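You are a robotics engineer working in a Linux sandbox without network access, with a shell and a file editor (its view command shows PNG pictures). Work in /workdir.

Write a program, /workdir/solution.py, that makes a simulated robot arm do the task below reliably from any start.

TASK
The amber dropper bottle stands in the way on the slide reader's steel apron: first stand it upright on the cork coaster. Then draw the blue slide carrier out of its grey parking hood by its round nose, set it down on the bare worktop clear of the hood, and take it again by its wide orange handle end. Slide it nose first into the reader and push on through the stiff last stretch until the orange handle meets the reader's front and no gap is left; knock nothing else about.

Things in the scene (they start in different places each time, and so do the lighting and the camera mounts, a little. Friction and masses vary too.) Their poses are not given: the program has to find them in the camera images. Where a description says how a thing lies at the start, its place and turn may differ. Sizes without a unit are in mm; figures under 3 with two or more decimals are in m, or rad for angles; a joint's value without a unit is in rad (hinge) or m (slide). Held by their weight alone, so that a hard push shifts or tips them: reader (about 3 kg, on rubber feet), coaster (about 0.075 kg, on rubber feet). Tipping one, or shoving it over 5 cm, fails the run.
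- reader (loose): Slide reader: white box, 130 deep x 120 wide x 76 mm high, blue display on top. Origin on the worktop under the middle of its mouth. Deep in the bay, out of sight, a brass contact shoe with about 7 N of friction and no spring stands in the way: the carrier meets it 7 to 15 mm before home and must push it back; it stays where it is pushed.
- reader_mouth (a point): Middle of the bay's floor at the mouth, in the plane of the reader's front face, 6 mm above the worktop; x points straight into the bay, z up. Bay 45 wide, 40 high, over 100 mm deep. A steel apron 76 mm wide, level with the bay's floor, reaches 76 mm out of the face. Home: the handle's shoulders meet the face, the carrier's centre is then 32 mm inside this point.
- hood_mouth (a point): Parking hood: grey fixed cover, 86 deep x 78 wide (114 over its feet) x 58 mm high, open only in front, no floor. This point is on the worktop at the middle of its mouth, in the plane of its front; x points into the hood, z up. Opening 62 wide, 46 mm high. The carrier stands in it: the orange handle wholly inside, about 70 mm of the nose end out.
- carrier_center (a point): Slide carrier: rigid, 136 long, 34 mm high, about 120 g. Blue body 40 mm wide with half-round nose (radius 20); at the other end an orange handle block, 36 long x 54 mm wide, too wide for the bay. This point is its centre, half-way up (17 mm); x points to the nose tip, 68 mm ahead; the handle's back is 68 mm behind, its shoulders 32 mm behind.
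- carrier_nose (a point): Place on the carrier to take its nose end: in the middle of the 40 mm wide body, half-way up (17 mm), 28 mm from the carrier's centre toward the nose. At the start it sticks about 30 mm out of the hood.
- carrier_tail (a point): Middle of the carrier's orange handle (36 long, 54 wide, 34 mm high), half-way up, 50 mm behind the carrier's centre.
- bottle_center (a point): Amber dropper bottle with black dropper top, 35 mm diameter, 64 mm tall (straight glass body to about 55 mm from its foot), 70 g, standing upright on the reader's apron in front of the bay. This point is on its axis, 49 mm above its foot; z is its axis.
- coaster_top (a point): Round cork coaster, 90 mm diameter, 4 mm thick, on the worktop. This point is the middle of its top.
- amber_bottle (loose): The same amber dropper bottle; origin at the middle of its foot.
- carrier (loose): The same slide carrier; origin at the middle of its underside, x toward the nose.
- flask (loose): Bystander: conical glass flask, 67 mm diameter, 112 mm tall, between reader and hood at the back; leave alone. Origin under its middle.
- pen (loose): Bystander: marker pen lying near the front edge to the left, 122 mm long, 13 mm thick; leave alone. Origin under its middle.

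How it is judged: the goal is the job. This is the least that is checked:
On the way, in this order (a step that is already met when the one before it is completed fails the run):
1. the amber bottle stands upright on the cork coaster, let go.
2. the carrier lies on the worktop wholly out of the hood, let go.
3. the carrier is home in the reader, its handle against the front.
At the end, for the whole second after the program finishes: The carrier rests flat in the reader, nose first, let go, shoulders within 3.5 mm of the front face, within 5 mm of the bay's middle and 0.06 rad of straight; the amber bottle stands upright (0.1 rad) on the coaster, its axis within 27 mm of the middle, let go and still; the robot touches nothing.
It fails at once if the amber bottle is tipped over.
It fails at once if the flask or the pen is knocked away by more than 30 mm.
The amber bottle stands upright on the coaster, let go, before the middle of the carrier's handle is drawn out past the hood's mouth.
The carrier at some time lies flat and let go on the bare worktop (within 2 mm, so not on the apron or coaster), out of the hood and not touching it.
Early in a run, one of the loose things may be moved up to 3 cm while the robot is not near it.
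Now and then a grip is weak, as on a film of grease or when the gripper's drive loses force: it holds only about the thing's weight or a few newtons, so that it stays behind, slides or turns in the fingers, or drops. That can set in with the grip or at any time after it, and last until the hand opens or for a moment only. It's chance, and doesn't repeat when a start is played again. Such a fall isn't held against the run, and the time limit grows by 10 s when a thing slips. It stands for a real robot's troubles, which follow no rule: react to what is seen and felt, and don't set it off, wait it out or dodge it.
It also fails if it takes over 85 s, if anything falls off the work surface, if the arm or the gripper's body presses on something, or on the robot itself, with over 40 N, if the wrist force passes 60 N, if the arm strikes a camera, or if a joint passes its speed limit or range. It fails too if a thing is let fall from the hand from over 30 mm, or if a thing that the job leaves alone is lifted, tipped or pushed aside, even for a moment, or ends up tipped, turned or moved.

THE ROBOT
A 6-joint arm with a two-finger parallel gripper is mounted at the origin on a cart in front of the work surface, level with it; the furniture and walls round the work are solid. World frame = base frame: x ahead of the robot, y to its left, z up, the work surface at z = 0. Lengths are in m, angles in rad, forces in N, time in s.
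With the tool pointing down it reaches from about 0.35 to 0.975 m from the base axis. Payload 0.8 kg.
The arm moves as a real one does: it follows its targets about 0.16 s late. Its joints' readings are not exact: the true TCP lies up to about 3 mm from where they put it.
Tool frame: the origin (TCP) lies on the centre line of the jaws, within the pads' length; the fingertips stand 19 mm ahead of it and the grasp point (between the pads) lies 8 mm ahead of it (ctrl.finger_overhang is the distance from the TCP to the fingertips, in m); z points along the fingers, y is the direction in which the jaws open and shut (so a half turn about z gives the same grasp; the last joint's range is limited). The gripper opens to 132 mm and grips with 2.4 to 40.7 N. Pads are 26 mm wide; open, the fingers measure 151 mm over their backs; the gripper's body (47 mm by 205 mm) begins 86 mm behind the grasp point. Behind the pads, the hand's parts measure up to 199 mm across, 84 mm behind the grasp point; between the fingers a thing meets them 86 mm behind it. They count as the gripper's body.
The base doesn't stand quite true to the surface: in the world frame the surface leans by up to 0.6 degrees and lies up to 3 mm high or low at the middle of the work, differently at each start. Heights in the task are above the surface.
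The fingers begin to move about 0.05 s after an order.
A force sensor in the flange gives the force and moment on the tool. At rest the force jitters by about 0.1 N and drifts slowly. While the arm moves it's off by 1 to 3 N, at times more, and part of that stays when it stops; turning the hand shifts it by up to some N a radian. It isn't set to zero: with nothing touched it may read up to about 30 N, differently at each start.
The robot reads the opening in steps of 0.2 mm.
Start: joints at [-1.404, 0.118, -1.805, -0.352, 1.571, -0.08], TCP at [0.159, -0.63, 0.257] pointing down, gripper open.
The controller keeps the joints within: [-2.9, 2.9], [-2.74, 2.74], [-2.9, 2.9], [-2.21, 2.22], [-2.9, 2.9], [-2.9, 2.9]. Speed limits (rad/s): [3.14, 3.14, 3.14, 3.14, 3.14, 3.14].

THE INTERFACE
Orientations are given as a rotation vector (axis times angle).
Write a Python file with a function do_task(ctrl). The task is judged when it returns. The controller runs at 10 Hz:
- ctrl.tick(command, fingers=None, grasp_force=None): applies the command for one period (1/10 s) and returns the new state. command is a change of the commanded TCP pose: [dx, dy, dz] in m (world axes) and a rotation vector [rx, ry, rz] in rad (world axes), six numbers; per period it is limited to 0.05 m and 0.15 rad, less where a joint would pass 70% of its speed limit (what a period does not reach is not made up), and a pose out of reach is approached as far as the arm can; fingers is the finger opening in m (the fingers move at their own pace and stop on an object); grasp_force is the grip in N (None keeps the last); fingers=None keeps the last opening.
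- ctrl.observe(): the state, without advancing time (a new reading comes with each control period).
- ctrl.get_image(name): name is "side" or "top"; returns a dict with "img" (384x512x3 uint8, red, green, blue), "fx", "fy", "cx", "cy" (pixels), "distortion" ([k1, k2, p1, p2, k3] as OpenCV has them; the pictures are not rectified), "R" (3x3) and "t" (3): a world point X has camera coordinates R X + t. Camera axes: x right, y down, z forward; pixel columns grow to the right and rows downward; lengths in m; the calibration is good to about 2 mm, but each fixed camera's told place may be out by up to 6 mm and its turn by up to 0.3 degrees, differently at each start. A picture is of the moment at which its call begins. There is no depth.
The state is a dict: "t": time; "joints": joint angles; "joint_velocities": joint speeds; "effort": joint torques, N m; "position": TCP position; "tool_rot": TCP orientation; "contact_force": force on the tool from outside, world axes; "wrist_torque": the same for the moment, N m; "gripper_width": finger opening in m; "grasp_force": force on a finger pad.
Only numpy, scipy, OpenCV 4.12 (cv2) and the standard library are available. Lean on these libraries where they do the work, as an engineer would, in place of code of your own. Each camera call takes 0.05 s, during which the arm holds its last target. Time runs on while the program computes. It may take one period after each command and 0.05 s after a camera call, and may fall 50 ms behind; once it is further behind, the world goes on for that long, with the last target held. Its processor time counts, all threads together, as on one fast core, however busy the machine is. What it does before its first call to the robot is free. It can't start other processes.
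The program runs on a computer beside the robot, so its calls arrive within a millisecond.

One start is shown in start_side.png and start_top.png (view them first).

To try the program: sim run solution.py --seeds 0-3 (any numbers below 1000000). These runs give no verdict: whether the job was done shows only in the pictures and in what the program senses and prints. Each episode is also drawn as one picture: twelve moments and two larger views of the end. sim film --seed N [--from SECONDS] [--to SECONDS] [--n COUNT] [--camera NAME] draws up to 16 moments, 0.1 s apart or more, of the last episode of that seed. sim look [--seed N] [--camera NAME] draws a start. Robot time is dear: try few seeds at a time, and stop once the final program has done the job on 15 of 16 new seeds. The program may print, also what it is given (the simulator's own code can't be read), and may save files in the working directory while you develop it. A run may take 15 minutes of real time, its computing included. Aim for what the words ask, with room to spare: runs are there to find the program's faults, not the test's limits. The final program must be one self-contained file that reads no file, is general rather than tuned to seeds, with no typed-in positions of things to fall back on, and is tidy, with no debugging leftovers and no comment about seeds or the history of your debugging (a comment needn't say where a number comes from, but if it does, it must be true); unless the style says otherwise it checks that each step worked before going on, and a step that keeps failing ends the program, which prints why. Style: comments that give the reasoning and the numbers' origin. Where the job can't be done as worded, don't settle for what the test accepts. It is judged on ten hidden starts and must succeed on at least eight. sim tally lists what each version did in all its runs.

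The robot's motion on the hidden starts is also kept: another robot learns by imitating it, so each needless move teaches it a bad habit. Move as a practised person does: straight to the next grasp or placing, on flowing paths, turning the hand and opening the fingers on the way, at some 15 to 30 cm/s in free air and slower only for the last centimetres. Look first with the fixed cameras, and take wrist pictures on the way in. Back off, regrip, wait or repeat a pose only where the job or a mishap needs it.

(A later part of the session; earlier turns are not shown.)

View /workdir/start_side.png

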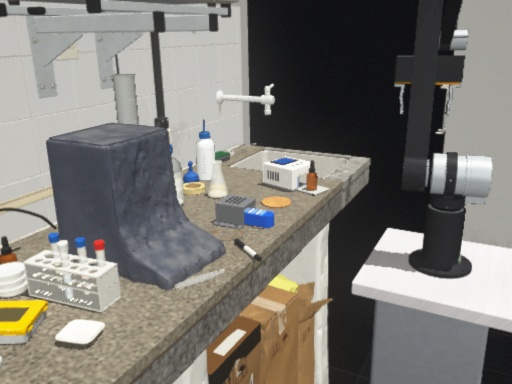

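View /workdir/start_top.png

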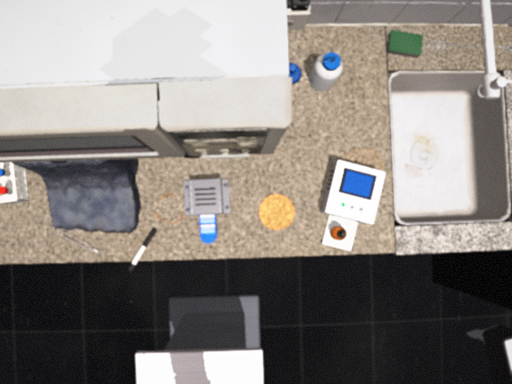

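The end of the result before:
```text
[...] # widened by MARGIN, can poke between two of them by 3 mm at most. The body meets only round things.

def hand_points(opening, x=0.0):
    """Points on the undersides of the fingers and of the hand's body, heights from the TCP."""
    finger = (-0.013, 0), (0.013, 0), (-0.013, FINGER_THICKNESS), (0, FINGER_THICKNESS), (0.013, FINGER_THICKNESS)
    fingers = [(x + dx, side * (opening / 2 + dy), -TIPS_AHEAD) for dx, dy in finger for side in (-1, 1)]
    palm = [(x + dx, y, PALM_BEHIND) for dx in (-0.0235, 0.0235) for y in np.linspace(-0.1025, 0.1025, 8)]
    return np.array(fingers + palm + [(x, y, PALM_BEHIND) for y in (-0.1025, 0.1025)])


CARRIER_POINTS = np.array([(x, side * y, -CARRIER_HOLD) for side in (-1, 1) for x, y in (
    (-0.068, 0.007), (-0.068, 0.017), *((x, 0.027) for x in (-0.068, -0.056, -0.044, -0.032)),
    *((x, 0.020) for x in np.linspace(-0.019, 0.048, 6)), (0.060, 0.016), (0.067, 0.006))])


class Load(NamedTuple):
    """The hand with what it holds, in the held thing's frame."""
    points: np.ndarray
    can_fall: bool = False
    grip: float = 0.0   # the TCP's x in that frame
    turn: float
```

```bash
cd /workdir && cat src/3_plan.py
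```

```bash
cd /workdir && cat src/5_job.py
```

View /workdir/T.png

```text
# ------------------------------------------------------------------ routes

# Heights of the TCP over the foot of what it holds. The bottle is held low, on its straight glass,
# so that it stays upright between the pads even if it slides; the carrier high enough for the
# hand's body to clear the dropper and the flask.
BOTTLE_HOLD, CARRIER_HOLD = 0.033 + GRASP_AHEAD, 0.023 + GRASP_AHEAD
# Places along the carrier. The handle is held 5 mm behind its middle: the pads then end 10 mm
# short of the shoulders, and so of the reader's front.
NOSE, HANDLE = 0.028, -0.055
FAR_NOSE = 0.042  # the pads are still centred on the straight sides, which end at 48 mm
OPEN_BOTTLE, OPEN_CARRIER = 0.070, 0.072
MARGIN, HEADROOM = 0.010, 0.014  # kept beside and above things in passing
DRAW_CLEAR = 0.014               # handle's back to the hood: more than MARGIN, so no lift is forced
STANDOFF, CLOSE_STANDOFF = 0.015, 0.007  # nose to the reader's front when the slide home begins
INSERTION = STANDOFF + CARRIER_HALF_LENGTH + HOME_DEPTH
TURN_LENGTH = 0.2                # a radian of turn counts as this much travel
ROUTE_POINTS = 56                # under 10 mm apart on the longest routes
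YAW_LIMIT = 2.86                 # joint 6 ends at 2.9


# The points that stand for hand and carrier are so close that a corner of the hood or the reader,
# widened by MARGIN, can poke between two of them by 3 mm at most. The body meets only round things.

def hand_points(opening, x=0.0):
    """Points on the undersides of the fingers and of the hand's body, heights from the TCP."""
    finger = (-0.013, 0), (0.013, 0), (-0.013, FINGER_THICKNESS), (0, FINGER_THICKNESS), (0.013, FINGER_THICKNESS)
    fingers = [(x + dx, side * (opening / 2 + dy), -TIPS_AHEAD) for dx, dy in finger for side in (-1, 1)]
    palm = [(x + dx, y, PALM_BEHIND) for dx in (-0.0235, 0.0235) for y in np.linspace(-0.1025, 0.1025, 8)]
    return np.array(fingers + palm + [(x, y, PALM_BEHIND) for y in (-0.1025, 0.1025)])


CARRIER_POINTS = np.array([(x, side * y, -CARRIER_HOLD) for side in (-1, 1) for x, y in (
    (-0.068, 0.007), (-0.068, 0.017), *((x, 0.027) for x in (-0.068, -0.056, -0.044, -0.032)),
    *((x, 0.020) for x in np.linspace(-0.019, 0.048, 6)), (0.060, 0.016), (0.067, 0.006))])


class Load(NamedTuple):
    """The hand with what it holds, in the held thing's frame."""
    points: np.ndarray
    can_fall: bool = False
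    grip: float = 0.0   # the TCP's x in that frame
    turn: float = 0.0   # the hand's yaw less that frame's: whole half turns, as the jaws square what they hold
    aside: float = 0.0  # the TCP's y in that frame, as the camera sees it

    def hand(self, pose):
        return ahead(pose, self.grip, self.turn, self.aside)

    def pose(self, hand):
        return ahead(ahead(flat(hand), 0, -self.turn), -self.grip, aside=-self.aside)


def carrier_load(grip, turn=0.0):
    width = BODY_WIDTH if grip > 0 else HANDLE_WIDTH
    return Load(np.vstack([hand_points(width, grip), CARRIER_POINTS]), True, grip, turn)


BOTTLE_LOAD = Load(np.vstack([hand_points(2 * BOTTLE_RADIUS),
                              np.c_[disc(BOTTLE_RADIUS, 8), np.full(8, -BOTTLE_HOLD)]]), True)


def joint_6(hand_poses):
    """Joint 6 for poses (x, y, yaw) of the hand pointing down."""
    x, y, yaw = np.moveaxis(np.asarray(hand_poses), -1, 0)
    return np.arctan2(y, x) - np.arcsin(SHOULDER_OFFSET / np.hypot(x, y)) - yaw


def half_turns_for(grasps, near_yaw):
    """The half turns to add to a run of grasp poses to keep joint 6 in range, or None."""
    options = [k * np.pi for k in range(-3, 4) if np.all(np.abs(joint_6(grasps) - k * np.pi) < YAW_LIMIT)]
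    return min(options, key=lambda turn: abs(grasps[0][2] + turn - near_yaw), default=None)


def lowest_tcp(heights, points, poses):
    """How low the TCP can be at each pose before one of the points meets something."""
    poses = poses[..., None, :].astype(np.float32)
    under = on_map(heights, turned(points[:, :2].astype(np.float32), poses[..., 2]) + poses[..., :2])
    return (under - points[:, 2].astype(np.float32)).max(-1)


# A route's shape: how far it bows sideways near its start and near its end, and the part of it
# in which it turns.
ROUTE_SHAPES = np.array([(*bow, *turning) for bow in (
    (0, 0), (-0.025, -0.025), (0.025, 0.025), (-0.05, -0.05), (0.05, 0.05), (-0.085, -0.085), (0.085, 0.085),
    (-0.07, 0), (0.07, 0), (0, -0.07), (0, 0.07)) for turning in ((0, 1), (0, 0.5), (0.5, 1))])


def route_options(start, goal, count):
    """Routes of all the shapes between two poses (or lists of poses)."""
    early, late, first, last = ROUTE_SHAPES.T[..., None]
    start, goal = (np.asarray(pose, float)[..., None, None, :] for pose in (start, goal))
    u, span = np.linspace(0, 1, count), goal - start
    sideways = heading(np.arctan2(span[..., 1], span[..., 0]) + np.pi / 2)
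    bow = 4 * u * (1 - u) * (early * (1 - u) + late * u)
    places = start[..., :2] + u[:, None] * span[..., :2] + bow[..., None] * sideways
    yaws = start[..., 2] + span[..., 2] * np.clip((u - first) / (last - first), 0, 1)
    return np.concatenate([places, yaws[..., None]], -1)


def route_costs(routes, load, heights, edge):
    """Travel, plus what it is worth going round to avoid each kind of risk."""
    hands = load.hand(routes)
    steps = np.linalg.norm(np.diff(hands, axis=-2) * [1, 1, TURN_LENGTH], axis=-1)
    overreach = np.maximum(INNER_REACH - np.hypot(hands[..., 0], hands[..., 1]), 0).max(-1)
    lift = lowest_tcp(heights, load.points, routes) + load.points[:, 2].min()
    if load.can_fall:
        # A load that slips does harm where it is high or has anything under it, and is lost beyond the edge.
        climb, risk = 6, 10 * lift + 0.6 * (lift > 0.001) + 90 * np.maximum(edge + 0.022 - routes[..., 0], 0)
    else:
        climb, risk = 0.25, lift
    return (steps * (1 + (risk[..., 1:] + risk[..., :-1]) / 2)).sum(-1) + climb * lift.max(-1) + 30 * overreach


def plan_route(start, goal, load, heights, edge, headroom):
    """Waypoints between two hand poses: up, over what is in the way and no higher, and down."""
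    routes = route_options(load.pose(start), load.pose(goal), ROUTE_POINTS)
    route = routes[np.argmin(route_costs(routes, load, heights, edge))]
    needed = maximum_filter1d(lowest_tcp(heights, load.points, route), 3) + headroom
    needed[[0, -1]] = np.maximum(needed[[0, -1]], [start[2], goal[2]])
    # The height follows a string pulled tight over the obstacles.
    index = np.arange(len(route))
    corners = np.sort(ConvexHull(np.r_[np.c_[index, needed], [[0, -1], [index[-1], -1]]]).vertices)[:-2]
    z = np.interp(index, corners, needed[corners])
    return np.vstack([start, np.insert(load.hand(route), 2, z, axis=1), goal])


def drawn_out(scene, carrier):
    """The carrier's pose once it is drawn along the hood's axis until the handle is clear."""
    hood = scene["hood"]
    depth = to_local(hood, carrier[:2])[0] + CARRIER_HALF_LENGTH + DRAW_CLEAR
    return carrier - [*(max(depth, 0) * heading(hood[2])), 0]


def lane_room(scene, places, standoff):
    """Room between a bottle at these places and the lane swept by the carrier and the fingers on its handle."""
    x, y = to_local(scene["reader"], places).T
    behind = -x - 2 * CARRIER_HALF_LENGTH - standoff
    beside = np.abs(y) - HANDLE_WIDTH / 2 - FINGER_THICKNESS
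    return np.hypot(np.maximum(behind, 0), np.maximum(beside, 0)) - BOTTLE_RADIUS


def before_bay(scene):
    """The carrier's pose on the bay's axis, ready to slide in: closer up if the bottle crowds the lane."""
    crowded = lane_room(scene, scene["bottle"][:2], STANDOFF) < MARGIN
    return ahead(scene["reader"], -CARRIER_HALF_LENGTH - (CLOSE_STANDOFF if crowded else STANDOFF))


def bottle_spot(scene):
    """The coaster's middle, or up to 19 mm off it (27 are allowed) if that makes way for the carrier."""
    spots = around(scene["coaster"], 0.018, step=0.002)[:, :2]
    x, y = to_local(drawn_out(scene, scene["carrier"]), spots).T
    # The way out of the hood is as wide as the open fingers up to the grip, and then ends with the round nose.
    way_out = np.minimum(np.hypot(np.maximum(x - 0.048, 0), y) - 0.020,
                         np.hypot(np.maximum(x - NOSE - 0.013, 0), np.maximum(np.abs(y) - 0.044, 0)))
    room = np.minimum(way_out - BOTTLE_RADIUS, lane_room(scene, spots, CLOSE_STANDOFF))
    return spots[np.argmax(np.minimum(room, 2 * MARGIN + 0.003))]  # the nearest spot with room enough


def on_bare_worktop(heights, carriers):
    return lowest_tcp(heights, CARRIER_POINTS, carriers) < CARRIER_HOLD + 0.001


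def nose_hold(scene, carrier):
    """Where along the nose to grip, and the pose into which the closing jaws will bring the carrier.

    The hand's body is 205 mm long and can meet tall gear beside the hood. Then it grips further out,
    and if need be swings the nose aside about the handle by 0.1 rad, for which the hood has room.
    """
    # The pads' centre stays 25 mm from the hood's front even if the carrier has been pushed further in.
    usual = np.clip(to_local(scene["hood"], carrier[:2])[0] + 0.025, NOSE, FAR_NOSE)
    options = [(usual, carrier)] + [(FAR_NOSE, ahead(ahead(carrier, HANDLE, swing), -HANDLE))
                                    for swing in (0, 0.1, -0.1)]
    tall = scene.heights(0.002, without=SOLIDS) > CARRIER_HOLD + PALM_BEHIND
    body = np.stack(np.meshgrid(np.linspace(-0.0235, 0.0235, 7), np.linspace(-0.1025, 0.1025, 42)), -1)
    overlaps = [on_map(tall, to_world(ahead(pose, place), body)).sum() for place, pose in options]
    return options[np.argmin(overlaps)]


def fit_to_lie(scene, rests, load, regrip=True, spare=0.005):
    """Those of the poses at which the load can be set down and the open hand slid on to the handle.

    The hand may come lower than planned by the spare height, as it does when the grip is weak.
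    """
    places = np.linspace(load.grip, HANDLE, 4) if regrip else [load.grip]
    heights = scene.heights(MARGIN, without=["carrier"])
    rests = rests[(on_map(heights, rests[:, :2]) == 0) & (rests[:, 0] > scene.edge + 0.022)
                  & (np.abs(joint_6(load.hand(rests))) < YAW_LIMIT)]
    rests = rests[on_bare_worktop(heights, rests)]
    hands = np.vstack([hand_points(OPEN_CARRIER, x) for x in places])
    return rests[lowest_tcp(heights, hands, rests) < CARRIER_HOLD - spare]


def possible_rests(scene, start, goal, load, cramped):
    """Poses at which the carrier can lie between its two grips.

    If cramped, the grid is finer, the hand has no height to spare, and an end may overhang the edge by 15 mm.
    """
    step, overhang, spare = (0.5, 0.015, 0.0) if cramped else (1.0, -0.004, 0.005)
    low, high = np.sort([goal[2], start[2]]) * 8 / np.pi
    rests = np.stack(np.meshgrid(scene.edge + np.arange(0.033, 0.22, 0.010 * step), np.arange(-0.48, 0.16, 0.015),
                                 np.pi / 8 * np.arange(np.floor(low), np.ceil(high) + 0.1, step)), -1).reshape(-1, 3)
    rests = rests[(turned(CARRIER_SHAPE, rests[:, None, 2])[..., 0] + rests[:, :1]).min(1) > scene.edge - overhang]
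    # Joint 6 must have the range for the second carry, with the hand one way round or the other.
    first, last = joint_6(ahead(rests, HANDLE)), joint_6(ahead(goal, HANDLE + INSERTION))
    rests = rests[np.any([np.maximum(abs(first + k), abs(last + k)) < YAW_LIMIT - 0.03
                          for k in np.pi * np.arange(-3, 4)], axis=0)]
    return fit_to_lie(scene, rests, load, spare=spare)


def choose_rest(scene, start, load):
    """Where to set the carrier down between its two grips, for the shortest and lowest carrying."""
    goal = before_bay(scene)
    # In all the carrier turns by about half a turn. Clockwise, joint 6 mostly has the range for it.
    goal[2] = start[2] - (start[2] - goal[2] + 0.8) % (2 * np.pi) + 0.8
    rests = possible_rests(scene, start, goal, load, cramped=False)
    if not len(rests):
        rests = possible_rests(scene, start, goal, load, cramped=True)
    if not len(rests):
        raise GiveUp("there is no room on the worktop to set the carrier down")
    # Routing is the dear part: a spread of the places with the least detour is routed coarsely,
    # and the best eight of those finely.
    detour = sum(np.linalg.norm((rests - end) * [1, 1, TURN_LENGTH], axis=1) for end in (start, goal))
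    rests = rests[np.argsort(detour)][np.unique((len(rests) * np.linspace(0, 0.9, 50) ** 2).astype(int))]
    heights = scene.heights(MARGIN, without=["carrier"])
    for count, keep in ((12, 8), (ROUTE_POINTS, 1)):
        there = route_costs(route_options(start, rests, count), load, heights, scene.edge)
        onward = route_costs(route_options(rests, goal, count), carrier_load(HANDLE), heights, scene.edge)
        rests = rests[np.argsort(there.min(1) + onward.min(1))[:keep]]
    return rests[0]
```

```text
# ------------------------------------------------------------------ the job

TRIES = 6
BOTTLE_GRIP, CARRIER_GRIP = 20.0, 40.0  # the carrier is held off its centre and needs all there is
OFF_CENTRE = 0.024  # of the 27 mm allowed the bottle, 3 are kept for errors of measurement
# Pushing the shoe measured 8 to 11 N, and the reader can slide from about 13 N. So the stop is told
# by a rise over the shoe's force at the right depth. The feed slows to nothing at PUSH_LIMIT.
HOME_FORCE, HOME_RISE, PUSH_LIMIT = 11.5, 2.5, 20.0


class Job:
    def __init__(self, ctrl):
        self.arm = Arm(ctrl)
        self.scene = self.side = None
        self.amber_height = None  # top of the standing bottle's glass, as the side camera sees it
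        self.level = 0.0          # the worktop's height where the carrier last lay, as the arm tells it
        self.nose_place = NOSE    # where along the carrier the last planned nose grasp is
        self.load = None          # the hold on the carrier, while there is one
        self.rest = None          # where it is to lie between its two grips
        self.sags = 0             # times it was seen to sag; after two the camera is the likelier culprit
        self.rested = False       # it has lain there, let go

    def run(self):
        self.attempt("find the things", self.survey, self.arm.step)
        self.place_bottle()
        self.attempt("load the carrier into the reader", self.load_carrier, self.recover_carrier)
        if self.bottle_is_off_centre():  # one of the two was moved after the bottle was placed
            self.place_bottle()
            self.stand_back()
            self.check_bottle_stands()

    @staticmethod
    def attempt(what, action, recover):
        for _ in range(TRIES):
            try:
                return action()
            except Mishap as mishap:
                print(f"Trying to {what}: {mishap}.")
                if isinstance(mishap, Unfinished):
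                    continue
            try:
                recover()
            except Mishap as mishap:
                print(f"Putting that right: {mishap}.")
        raise GiveUp(f"could not {what} in {TRIES} tries")

    # ---- looking and getting about

    def survey(self):
        self.scene = Scene(self.arm.look())
        self.side = SideView(self.arm.picture("side"), self.scene["carrier"])

    def refresh(self, held=None):
        """Look again: any of the loose things may have been moved while the hand was elsewhere."""
        picture, scene = self.arm.look(), self.scene
        if held:
            scene.poses[held] = self.load.pose(self.arm.pose) if self.load else flat(self.arm.pose)
        for name in ("reader", "coaster", "bottle", "carrier"):
            if name != held:
                scene.follow(picture, name)
        if held == "carrier":
            self.check_hold(picture)
        scene.note_clutter(picture)
        return picture

    def travel(self, goal, load, speed, without=(), headroom=HEADROOM, **options):
        """Route from where the target is now; an arm in motion keeps its direction for a moment."""
        arm = self.arm
        lead = arm.target + arm.velocity * 0.06
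        route = plan_route(lead, goal, load, self.scene.heights(MARGIN, without), self.scene.edge, headroom)
        return arm.follow([arm.target, *route], speed, **options)

    def reach(self, goal, opening, **options):
        """Take the empty hand to a pose, setting the fingers on the way."""
        self.arm.fingers = opening
        return self.travel(goal, Load(hand_points(opening)), FREE_SPEED, **options)

    def approach(self, grasp, opening):
        """Reach for grasp(), with a last look from afar, before the hand hides what it is after."""
        arm, goal = self.arm, grasp()

        def within(distance):
            return np.linalg.norm((arm.pose - goal)[:2]) < distance

        if not within(0.17):
            self.reach(goal, opening, watch=lambda: within(0.125))
            self.refresh()
        goal = grasp()
        if self.can_slide_to(goal):
            arm.follow([arm.target, goal], FREE_SPEED)
        else:
            self.reach(goal, opening)
        arm.settle()

    def can_slide_to(self, goal):
        """Whether the open fingers already stand either side of the thing, with a free way along it."""
        start = self.arm.target
        along, aside = to_local(flat(start), goal[:2])
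        if abs(along) > 0.11 or abs(aside) > 0.009 or abs(goal[3] - start[3]) > 0.1 or abs(goal[2] - start[2]) > 0.015:
            return False
        way = flat(np.linspace(start, goal, 20))
        needed = lowest_tcp(self.scene.heights(0.004, without=["carrier"]), hand_points(OPEN_CARRIER), way)
        return abs(along) < 0.01 or needed.max() < goal[2] - self.level - 0.004

    def hand_at(self, poses, z):
        """The hand pose for the first of a run of grasp poses, turned so that joint 6 can do them all."""
        turn = half_turns_for(np.array(poses), self.arm.target[3])
        if turn is None:
            raise GiveUp("the wrist can't turn as far as it would have to")
        return at_height(ahead(poses[0], 0, turn), z)

    def stand_back(self):
        """Withdraw the open hand up and towards the base, lying across, out of the top camera's way."""
        arm = self.arm
        x, y, z, _ = arm.target
        # Straight up at first, until the fingertips clear a carrier that lies no one knows where.
        arm.follow([arm.target, at_height(arm.target, max(z + 0.01, 0.065))], FREE_SPEED, end_speed=DRAW_SPEED)
        place = max(np.hypot(x, y) - 0.15, INNER_REACH) * heading(np.arctan2(y, x))
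        self.reach(self.hand_at([[*place, 0.0]], 0.10), arm.fingers)
        arm.settle()

    # ---- the bottle

    def place_bottle(self):
        self.attempt("stand the bottle on the coaster", self.move_bottle, self.recover_bottle)

    def bottle_is_off_centre(self):
        return np.linalg.norm((self.scene["bottle"] - self.scene["coaster"])[:2]) > OFF_CENTRE

    def amber_top(self, place):
        return self.side.amber_top(self.arm.picture("side"), place)

    def check_bottle_stands(self):
        # Lying, the glass measured 19 mm lower; leaving the apron takes off up to 6. If no amber
        # shows at all, something may be in the side camera's way.
        top = self.amber_top(self.scene["bottle"])
        if top is not None and self.amber_height is not None and top < self.amber_height - 0.013:
            self.arm.halt()
            raise GiveUp("the bottle has tipped over")

    def ground_under(self, place):
        return min(float(on_map(self.scene.heights(0, without=["bottle"]), place[:2])), APRON_HEIGHT)

    def bottle_grasp(self):
        # With the jaws parallel to the reader's front, neither finger has to go between it and the bottle.
        bottle = self.scene["bottle"]
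        return self.hand_at([[*bottle[:2], self.scene["reader"][2]]], self.ground_under(bottle) + BOTTLE_HOLD)

    def move_bottle(self):
        arm = self.arm
        self.approach(self.bottle_grasp, OPEN_BOTTLE)
        arm.grip(2 * BOTTLE_RADIUS, BOTTLE_GRIP, meanwhile=lambda: self.refresh(held="bottle"))
        self.carry_bottle()
        arm.touch_down(COASTER_HEIGHT + BOTTLE_HOLD - 0.007)
        arm.release(OPEN_BOTTLE)
        self.refresh(held="bottle")
        if self.bottle_is_off_centre():
            raise Mishap("the bottle is off the coaster's middle")
        # The hand leaves upwards whatever comes next, which shows the bottle to the side camera.
        arm.follow([arm.target, arm.target + [0, 0, 0.045, 0]], FREE_SPEED, end_speed=FREE_SPEED)
        self.check_bottle_stands()

    def carry_bottle(self):
        """Carry the bottle to just above the coaster, watching that it doesn't sink in the fingers."""
        arm, scene = self.arm, self.scene
        start, width, top = arm.pose, arm.width, self.amber_top(arm.pose)
        checked, self.amber_height = start, top

        def check_grip():
            nonlocal checked
            sunk = 0.0
            # The first look is due once it should have lifted, then one every 5 cm or on a dip in the grip.
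            due = np.linalg.norm((arm.pose - checked)[:3]) > (0.008 if checked is start else 0.05)
            if (due or arm.weak_for) and top is not None:
                checked, now = arm.pose, self.amber_top(arm.pose)
                sunk = np.inf if now is None else top + checked[2] - start[2] - now
            if abs(arm.width - width) > 0.002 or sunk > 0.007 or arm.weak_for > 1:
                arm.halt()
                raise Mishap("the grip on the bottle gave way")

        for _ in range(2):
            spot = bottle_spot(scene)
            self.travel(np.array([*spot, COASTER_HEIGHT + BOTTLE_HOLD + 0.005, arm.target[3]]), BOTTLE_LOAD,
                        BOTTLE_SPEED, ["bottle"], end_speed=TOUCH_SPEED, watch=check_grip)
            scene.follow(arm.look(), "coaster")
            if np.linalg.norm(bottle_spot(scene) - spot) < 0.007:
                break

    def recover_bottle(self):
        """Stand a bottle that is still between the pads on level ground; else withdraw and look for it."""
        arm, scene = self.arm, self.scene
        if arm.holds_something:
            heights, kernel = scene.heights(0, without=["bottle"]), round_kernel(BOTTLE_RADIUS + 0.004)
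            # A bottle that slid to the ground can be dragged down a step but not up one.
            level = cv2.dilate(heights, kernel) == cv2.erode(heights, kernel)
            places = cell_centre(np.flatnonzero(level & (heights <= on_map(heights, arm.pose[:2]))))
            places = places[places[:, 0] > scene.edge + 0.025]
            place = places[np.argmin(np.linalg.norm(places - arm.pose[:2], axis=1))]
            arm.follow([arm.target, [*place, *arm.target[2:]]], 0.08)
            arm.touch_down(self.ground_under(place) + BOTTLE_HOLD - 0.004)
            scene.poses["bottle"] = flat(arm.pose)
            arm.release(OPEN_BOTTLE)
            if (self.amber_top(arm.pose) or 0) > (self.amber_height or np.inf) - 0.012:
                return  # it stands between the open fingers, ready for a fresh grip
        arm.release(OPEN_BOTTLE)
        self.stand_back()
        fit = scene.find_bottle(arm.look())
        if fit.support < 0.6:
            raise GiveUp("the bottle is not to be seen standing")
        scene.poses["bottle"] = fit.pose
        self.check_bottle_stands()
        self.refresh()

    # ---- the carrier

    def load_carrier(self):
        """Carry on from wherever the carrier lies: after a slip that can be anywhere on its way."""
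        if not self.lies_ready():
            self.rest_carrier()
        entered = self.in_bay(self.scene["carrier"])
        unloaded = self.take_handle(APRON_HEIGHT if entered else 0)
        if not entered:
            unloaded = self.present_to_bay()
        self.leave_and_check(felt_home=self.slide_home(unloaded))

    def lies_ready(self):
        """Whether the carrier has had its rest on the worktop and can now be taken by the handle."""
        carrier, heights = self.scene["carrier"], self.scene.heights(0.002, without=["carrier"])
        self.rested |= bool(on_bare_worktop(heights, carrier))
        return self.rested and (self.in_bay(carrier) or (
            lowest_tcp(heights, hand_points(OPEN_CARRIER, HANDLE), carrier) < CARRIER_HOLD
            and half_turns_for(self.handle_run(), 0) is not None))

    def in_hood(self, carrier):
        hood = self.scene["hood"]
        x, y = to_local(hood, carrier[:2])
        return x > -CARRIER_HALF_LENGTH - DRAW_CLEAR - 0.004 and abs(y) < 0.02 and abs(wrap(carrier[2] - hood[2])) > 2.9

    def in_bay(self, carrier):
        reader = self.scene["reader"]
        x, y = to_local(reader, carrier[:2])
        return x > 0.008 - CARRIER_HALF_LENGTH and abs(y) < 0.015 and abs(wrap(carrier[2] - reader[2])) < 0.3

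    def bay_pose(self):
        """The pose before the bay, by the shorter turn from where the carrier points."""
        carrier, bay = self.scene["carrier"], before_bay(self.scene)
        return np.array([*bay[:2], carrier[2] + wrap(bay[2] - carrier[2])])

    def handle_run(self):
        """The grasp poses from taking the handle to pushing it home."""
        bay = self.bay_pose()
        return np.array([ahead(self.scene["carrier"], HANDLE), ahead(bay, HANDLE), ahead(bay, HANDLE + INSERTION)])

    def watch_carrier(self, in_the_open=True):
        """A watch for a move, that raises a mishap if the hold on the carrier is failing."""
        arm, side, width, next_look = self.arm, self.side, self.arm.width, 0.0

        def check():
            nonlocal next_look
            # The width changes if the carrier leaves the pads or twists between them.
            if abs(arm.width - width) > 0.004:
                arm.halt()
                raise Mishap("the carrier slipped from the fingers")
            if arm.weak_for:  # held off its centre, it swings down in the briefest weakness
                raise Mishap("the grip on the carrier has gone weak")
            # A greasy grip keeps its force and width, and shows only in the carrier's sagging.
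            lift = arm.pose[2] - CARRIER_HOLD - self.level
            if in_the_open and side.aligned and self.sags < 2 and lift > 0.012 and arm.state["t"] > next_look:
                next_look = arm.state["t"] + 0.7
                if side.blue_below(arm.picture("side"), self.load.pose(arm.pose), lift, self.scene["reader"]) > 12:
                    self.sags += 1
                    raise Mishap("the carrier sags in the fingers")
        return check

    def check_hold(self, picture):
        """Find the carrier by its free end, which the hand doesn't hide, and so measure the hold."""
        arm, load, scene = self.arm, self.load, self.scene
        expected = load.pose(arm.pose)
        lift = max(arm.pose[2] - CARRIER_HOLD - self.level, 0)
        if lift + CARRIER_HEIGHT < READER_HEIGHT:
            picture = scene.with_hidden(picture, ["hood", "reader"], tall_parts_only=True)
        guesses = np.array([ahead(expected, d) for d in sorted(np.arange(-0.04, 0.041, 0.002), key=abs)])
        fit = picture.find(CARRIER_EDGES, guesses, lift)
        if fit.seen > 0.2 and fit.support < 0.5:
            raise Mishap("the carrier is not where the fingers had it")
        if fit.sound:
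            free_end = -0.05 * np.sign(load.grip)
            slid, aside = to_local(expected, ahead(fit.pose, free_end)[:2]) - [free_end, 0]
            self.load = load._replace(grip=load.grip - slid, aside=load.aside - aside)
            scene.poses["carrier"] = fit.pose
            if arm.holds_something and abs(slid) > 0.008:
                raise Mishap("the carrier has slid in the fingers")

    def nose_grasp(self):
        carrier = self.scene["carrier"].copy()
        if self.in_hood(carrier):  # the jaws square the carrier to themselves, so they are squared to the hood
            carrier[2] += wrap(self.scene["hood"][2] + np.pi - carrier[2])
        self.nose_place, carrier = nose_hold(self.scene, carrier)
        return self.hand_at([ahead(carrier, self.nose_place)], self.level + CARRIER_HOLD)

    def rest_carrier(self):
        """Draw the carrier out by its nose and set it down on the worktop."""
        arm, scene = self.arm, self.scene
        self.approach(self.nose_grasp, OPEN_CARRIER)
        self.refresh()
        if self.bottle_is_off_centre():  # it has to be in place before the carrier comes out
            self.place_bottle()
            self.approach(self.nose_grasp, OPEN_CARRIER)
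        load = carrier_load(self.nose_place, np.pi * round((arm.target[3] - scene["carrier"][2]) / np.pi))
        carrier = load.pose(arm.target)
        parked = self.in_hood(carrier)
        start = drawn_out(scene, carrier) if parked else carrier
        self.rest = arm.grip(BODY_WIDTH, CARRIER_GRIP, meanwhile=lambda: choose_rest(scene, start, load))
        self.load = load
        if parked:
            self.draw_out()
            if not len(fit_to_lie(scene, self.rest[None], load, spare=0)):  # something has been moved
                self.rest = choose_rest(scene, start, load)
        self.travel(at_height(self.load.hand(self.rest), self.level + CARRIER_HOLD + 0.005), self.load,
                    CARRY_SPEED, ["carrier"], end_speed=TOUCH_SPEED, watch=self.watch_carrier())
        self.lay_down()
        if not self.lies_ready():
            raise Unfinished("the carrier doesn't lie clear on the worktop")

    def draw_out(self):
        arm, watch = self.arm, self.watch_carrier(in_the_open=False)
        # Half of the hood's 12 mm of headroom takes the carrier over the coaster's rim.
        raised = arm.target + [0, 0, 0.006, 0]
        for _ in range(2):
            carrier = self.load.pose(arm.target)
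            way = at_height(drawn_out(self.scene, carrier) - carrier, 0)
            if np.linalg.norm(way) < 0.004:
                break
            arm.follow([arm.target, raised, raised + way], DRAW_SPEED, watch=watch)
            self.refresh(held="carrier")
            raised = arm.target

    def lay_down(self):
        """Lower the carrier on to the worktop, let go and see how it lies."""
        arm, z = self.arm, self.level + CARRIER_HOLD
        # The worktop's lean and the arm's errors change its height by up to about 4 mm on the way.
        # In a grip that is still weak it has sunk on to the worktop already.
        landed = arm.touch_down(z if arm.weak_for else z - 0.005, firm_above=z + 0.004)
        if landed is not None and landed < z + 0.004:
            self.level = landed - CARRIER_HOLD - 0.001  # touches read about 1 mm high, which would add up
        arm.release(OPEN_CARRIER)
        self.refresh(held="carrier")
        self.load = None

    def take_handle(self, ground):
        """Grip the handle; returns the force sensor's reading with nothing touched."""
        arm = self.arm
        self.approach(lambda: self.hand_at(self.handle_run(), self.level + ground + CARRIER_HOLD), OPEN_CARRIER)
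        unloaded = arm.force
        arm.grip(HANDLE_WIDTH, CARRIER_GRIP)
        self.load = carrier_load(HANDLE, arm.target[3] - self.scene["carrier"][2])
        return unloaded

    def present_to_bay(self):
        """Bring the carrier before the bay, just off the apron; returns the force reading before the touch."""
        arm, z = self.arm, self.level + APRON_HEIGHT + CARRIER_HOLD
        bay, watch = self.bay_pose(), self.watch_carrier()
        # The last look is from just above the apron, or from over the bottle if that crowds the place.
        clear = lowest_tcp(self.scene.heights(MARGIN, without=["carrier"]), self.load.points, bay)
        self.travel(at_height(self.load.hand(bay), self.level + clear + 0.012), self.load, CARRY_SPEED, ["carrier"],
                    watch=watch)
        if clear > z + 0.02:
            arm.settle()
        self.refresh(held="carrier")
        unloaded = arm.force
        arm.follow([arm.target, at_height(self.load.hand(self.bay_pose()), z + 0.003)], DRAW_SPEED, TOUCH_SPEED, watch)
        landed = arm.touch_down(z - 0.006, firm_above=z + 0.006)
        # It goes in 2 mm above the floor, a third of the bay's headroom. If no touch was felt the
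        # grip is yielding, and the carrier rides in on the floor.
        arm.step([0, 0, (z if landed is None else landed + 0.002) - arm.target[2], 0])
        return unloaded

    def slide_home(self, unloaded):
        """Feed the carrier along the bay, yielding sideways and up; says whether the stop was felt."""
        arm, reader, width = self.arm, self.scene["reader"], self.arm.width
        inward, sideways = (np.array([*heading(reader[2] + a), 0]) for a in (0, np.pi / 2))
        speed, shoe = 0.0, []
        for _ in range(60):
            force, carrier = arm.force - unloaded, self.load.pose(arm.pose)
            push, to_go = -force @ inward, HOME_DEPTH - to_local(reader, carrier[:2])[0]
            if push > 4:
                shoe.append(push)
            home = to_go < 0.004 and len(shoe) > 1 and push > max(HOME_FORCE, np.median(shoe) + HOME_RISE)
            stuck = len(shoe) > 2 and min(shoe[-3:]) > 0.75 * PUSH_LIMIT
            # A weak grip is kept until the carrier is far enough in to lie flat by itself.
            slipping = abs(arm.width - width) > 0.004 or (arm.weak_for > 2 and to_go < 0.08)
            if home or stuck or slipping or to_go < -0.003:
                break  # the look afterwards tells whether it needs another push
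            # Gently until the nose is well in the mouth, and from where it may meet the shoe.
            limit = 0.06 if to_go > 0.095 else np.clip((to_go - 0.016) * 3.5, 0.028, 0.13)
            speed = min(speed + 0.05, limit, 0.04 * (1 - push / PUSH_LIMIT) if push > 4 else np.inf)
            # Give way to what exceeds the sensor's error; more so upwards, as the push dips the soft wrist.
            across = np.array([force @ sideways, force[2]])
            give = np.clip([0.00012, 0.0002] * (across - np.clip(across, -1.5, 1.5)), -0.001, 0.001)
            twist = np.clip(wrap(reader[2] - self.load.pose(arm.target)[2]), -0.02, 0.02)
            arm.step([*(speed * PERIOD * inward + give[0] * sideways + [0, 0, give[1]]), twist])
        # The wrist is wound up like a spring: take the push off before the fingers open.
        arm.halt()
        arm.step([*(-0.0002 * max(push, 0) * inward), 0])
        return home

    def leave_and_check(self, felt_home):
        """Let go, draw back, and measure the gap between shoulders and front."""
        arm, scene = self.arm, self.scene
        arm.release(OPEN_CARRIER + 0.006)
        back = at_height([*(-0.1 * heading(scene["reader"][2])), 0], 0.1)  # ends above the bottle
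        arm.follow([arm.target, arm.target + back * [0.3, 0.3, 0.5, 0], arm.target + back], FREE_SPEED)
        arm.settle()
        scene.poses["carrier"] = ahead(scene["reader"], HOME_DEPTH)
        self.find_in_bay(self.refresh())
        self.load = None
        gap = HOME_DEPTH - to_local(scene["reader"], scene["carrier"][:2])[0]
        # A pixel is over 2 mm here: handles pushed to a hard stop measured from -1.6 to 2.2 mm.
        if gap > (0.003 if felt_home else 0.001):
            raise Unfinished(f"a gap of {gap * 1000:.1f} mm is left")
        print(f"The carrier is home (gap seen: {gap * 1000:.1f} mm).")

    def find_in_bay(self, picture):
        scene = self.scene
        guesses = np.array([ahead(scene["reader"], d) for d in np.arange(HOME_DEPTH, -0.08, -0.002)])
        fit = scene.with_hidden(picture, ["reader"], tall_parts_only=True).find(CARRIER_EDGES, guesses, APRON_HEIGHT)
        if fit.support < 0.7 or fit.seen < 0.1:
            raise Mishap("the carrier is not to be seen in the bay")
        scene.poses["carrier"] = fit.pose

    def take_to_refuge(self):
        """Bring a failing hold to the nearest place where the carrier will lie flat and not fall."""
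        arm, scene, load = self.arm, self.scene, self.load
        held = load.pose(arm.target + 0.15 * arm.velocity)  # about where the hand can stop
        z = min(arm.target[2], self.level + CARRIER_HOLD + 0.008)

        def lost():
            return not arm.holds_something

        if self.in_hood(held):
            goal = ahead(held, -max(scene.edge + 0.022 - held[0], 0))
            arm.follow([arm.target, at_height(load.hand(goal), z)], DRAW_SPEED, watch=lost)
        else:
            near = fit_to_lie(scene, around(held, 0.08, 0.35, 0.01), load, regrip=False)
            self.travel(at_height(load.hand(near[0] if len(near) else self.rest), z), load, CARRY_SPEED, ["carrier"],
                        headroom=0.005, end_speed=TOUCH_SPEED, watch=lost)
        if lost():
            arm.halt()

    def recover_carrier(self):
        """Lay down a carrier that is still between the pads; else withdraw and look for it."""
        arm, scene = self.arm, self.scene
        if self.load and arm.holds_something:
            try:
                self.take_to_refuge()
            except Mishap as mishap:
                print(f"On the way to a safe place: {mishap}.")
        if self.load and arm.holds_something:
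            try:
                return self.lay_down()
            except Mishap as mishap:
                print(f"On laying it down: {mishap}.")
        if self.load:
            scene.poses["carrier"], self.load = self.load.pose(arm.pose), None
        arm.release(OPEN_CARRIER + 0.004)
        self.stand_back()
        picture = arm.look()
        scene.follow(picture, "reader")
        try:
            self.find_in_bay(picture)
        except Mishap:
            fit = scene.find_carrier(scene.with_hidden(picture, ["hood"], tall_parts_only=True), CARRIER_EDGES)
            if fit.support < 0.55:
                raise GiveUp("the carrier is not to be seen lying flat") from None
            scene.poses["carrier"] = fit.pose
        self.refresh()


def do_task(ctrl):
    try:
        Job(ctrl).run()
    except GiveUp as reason:
        print(f"Stopping: {reason}.")
```

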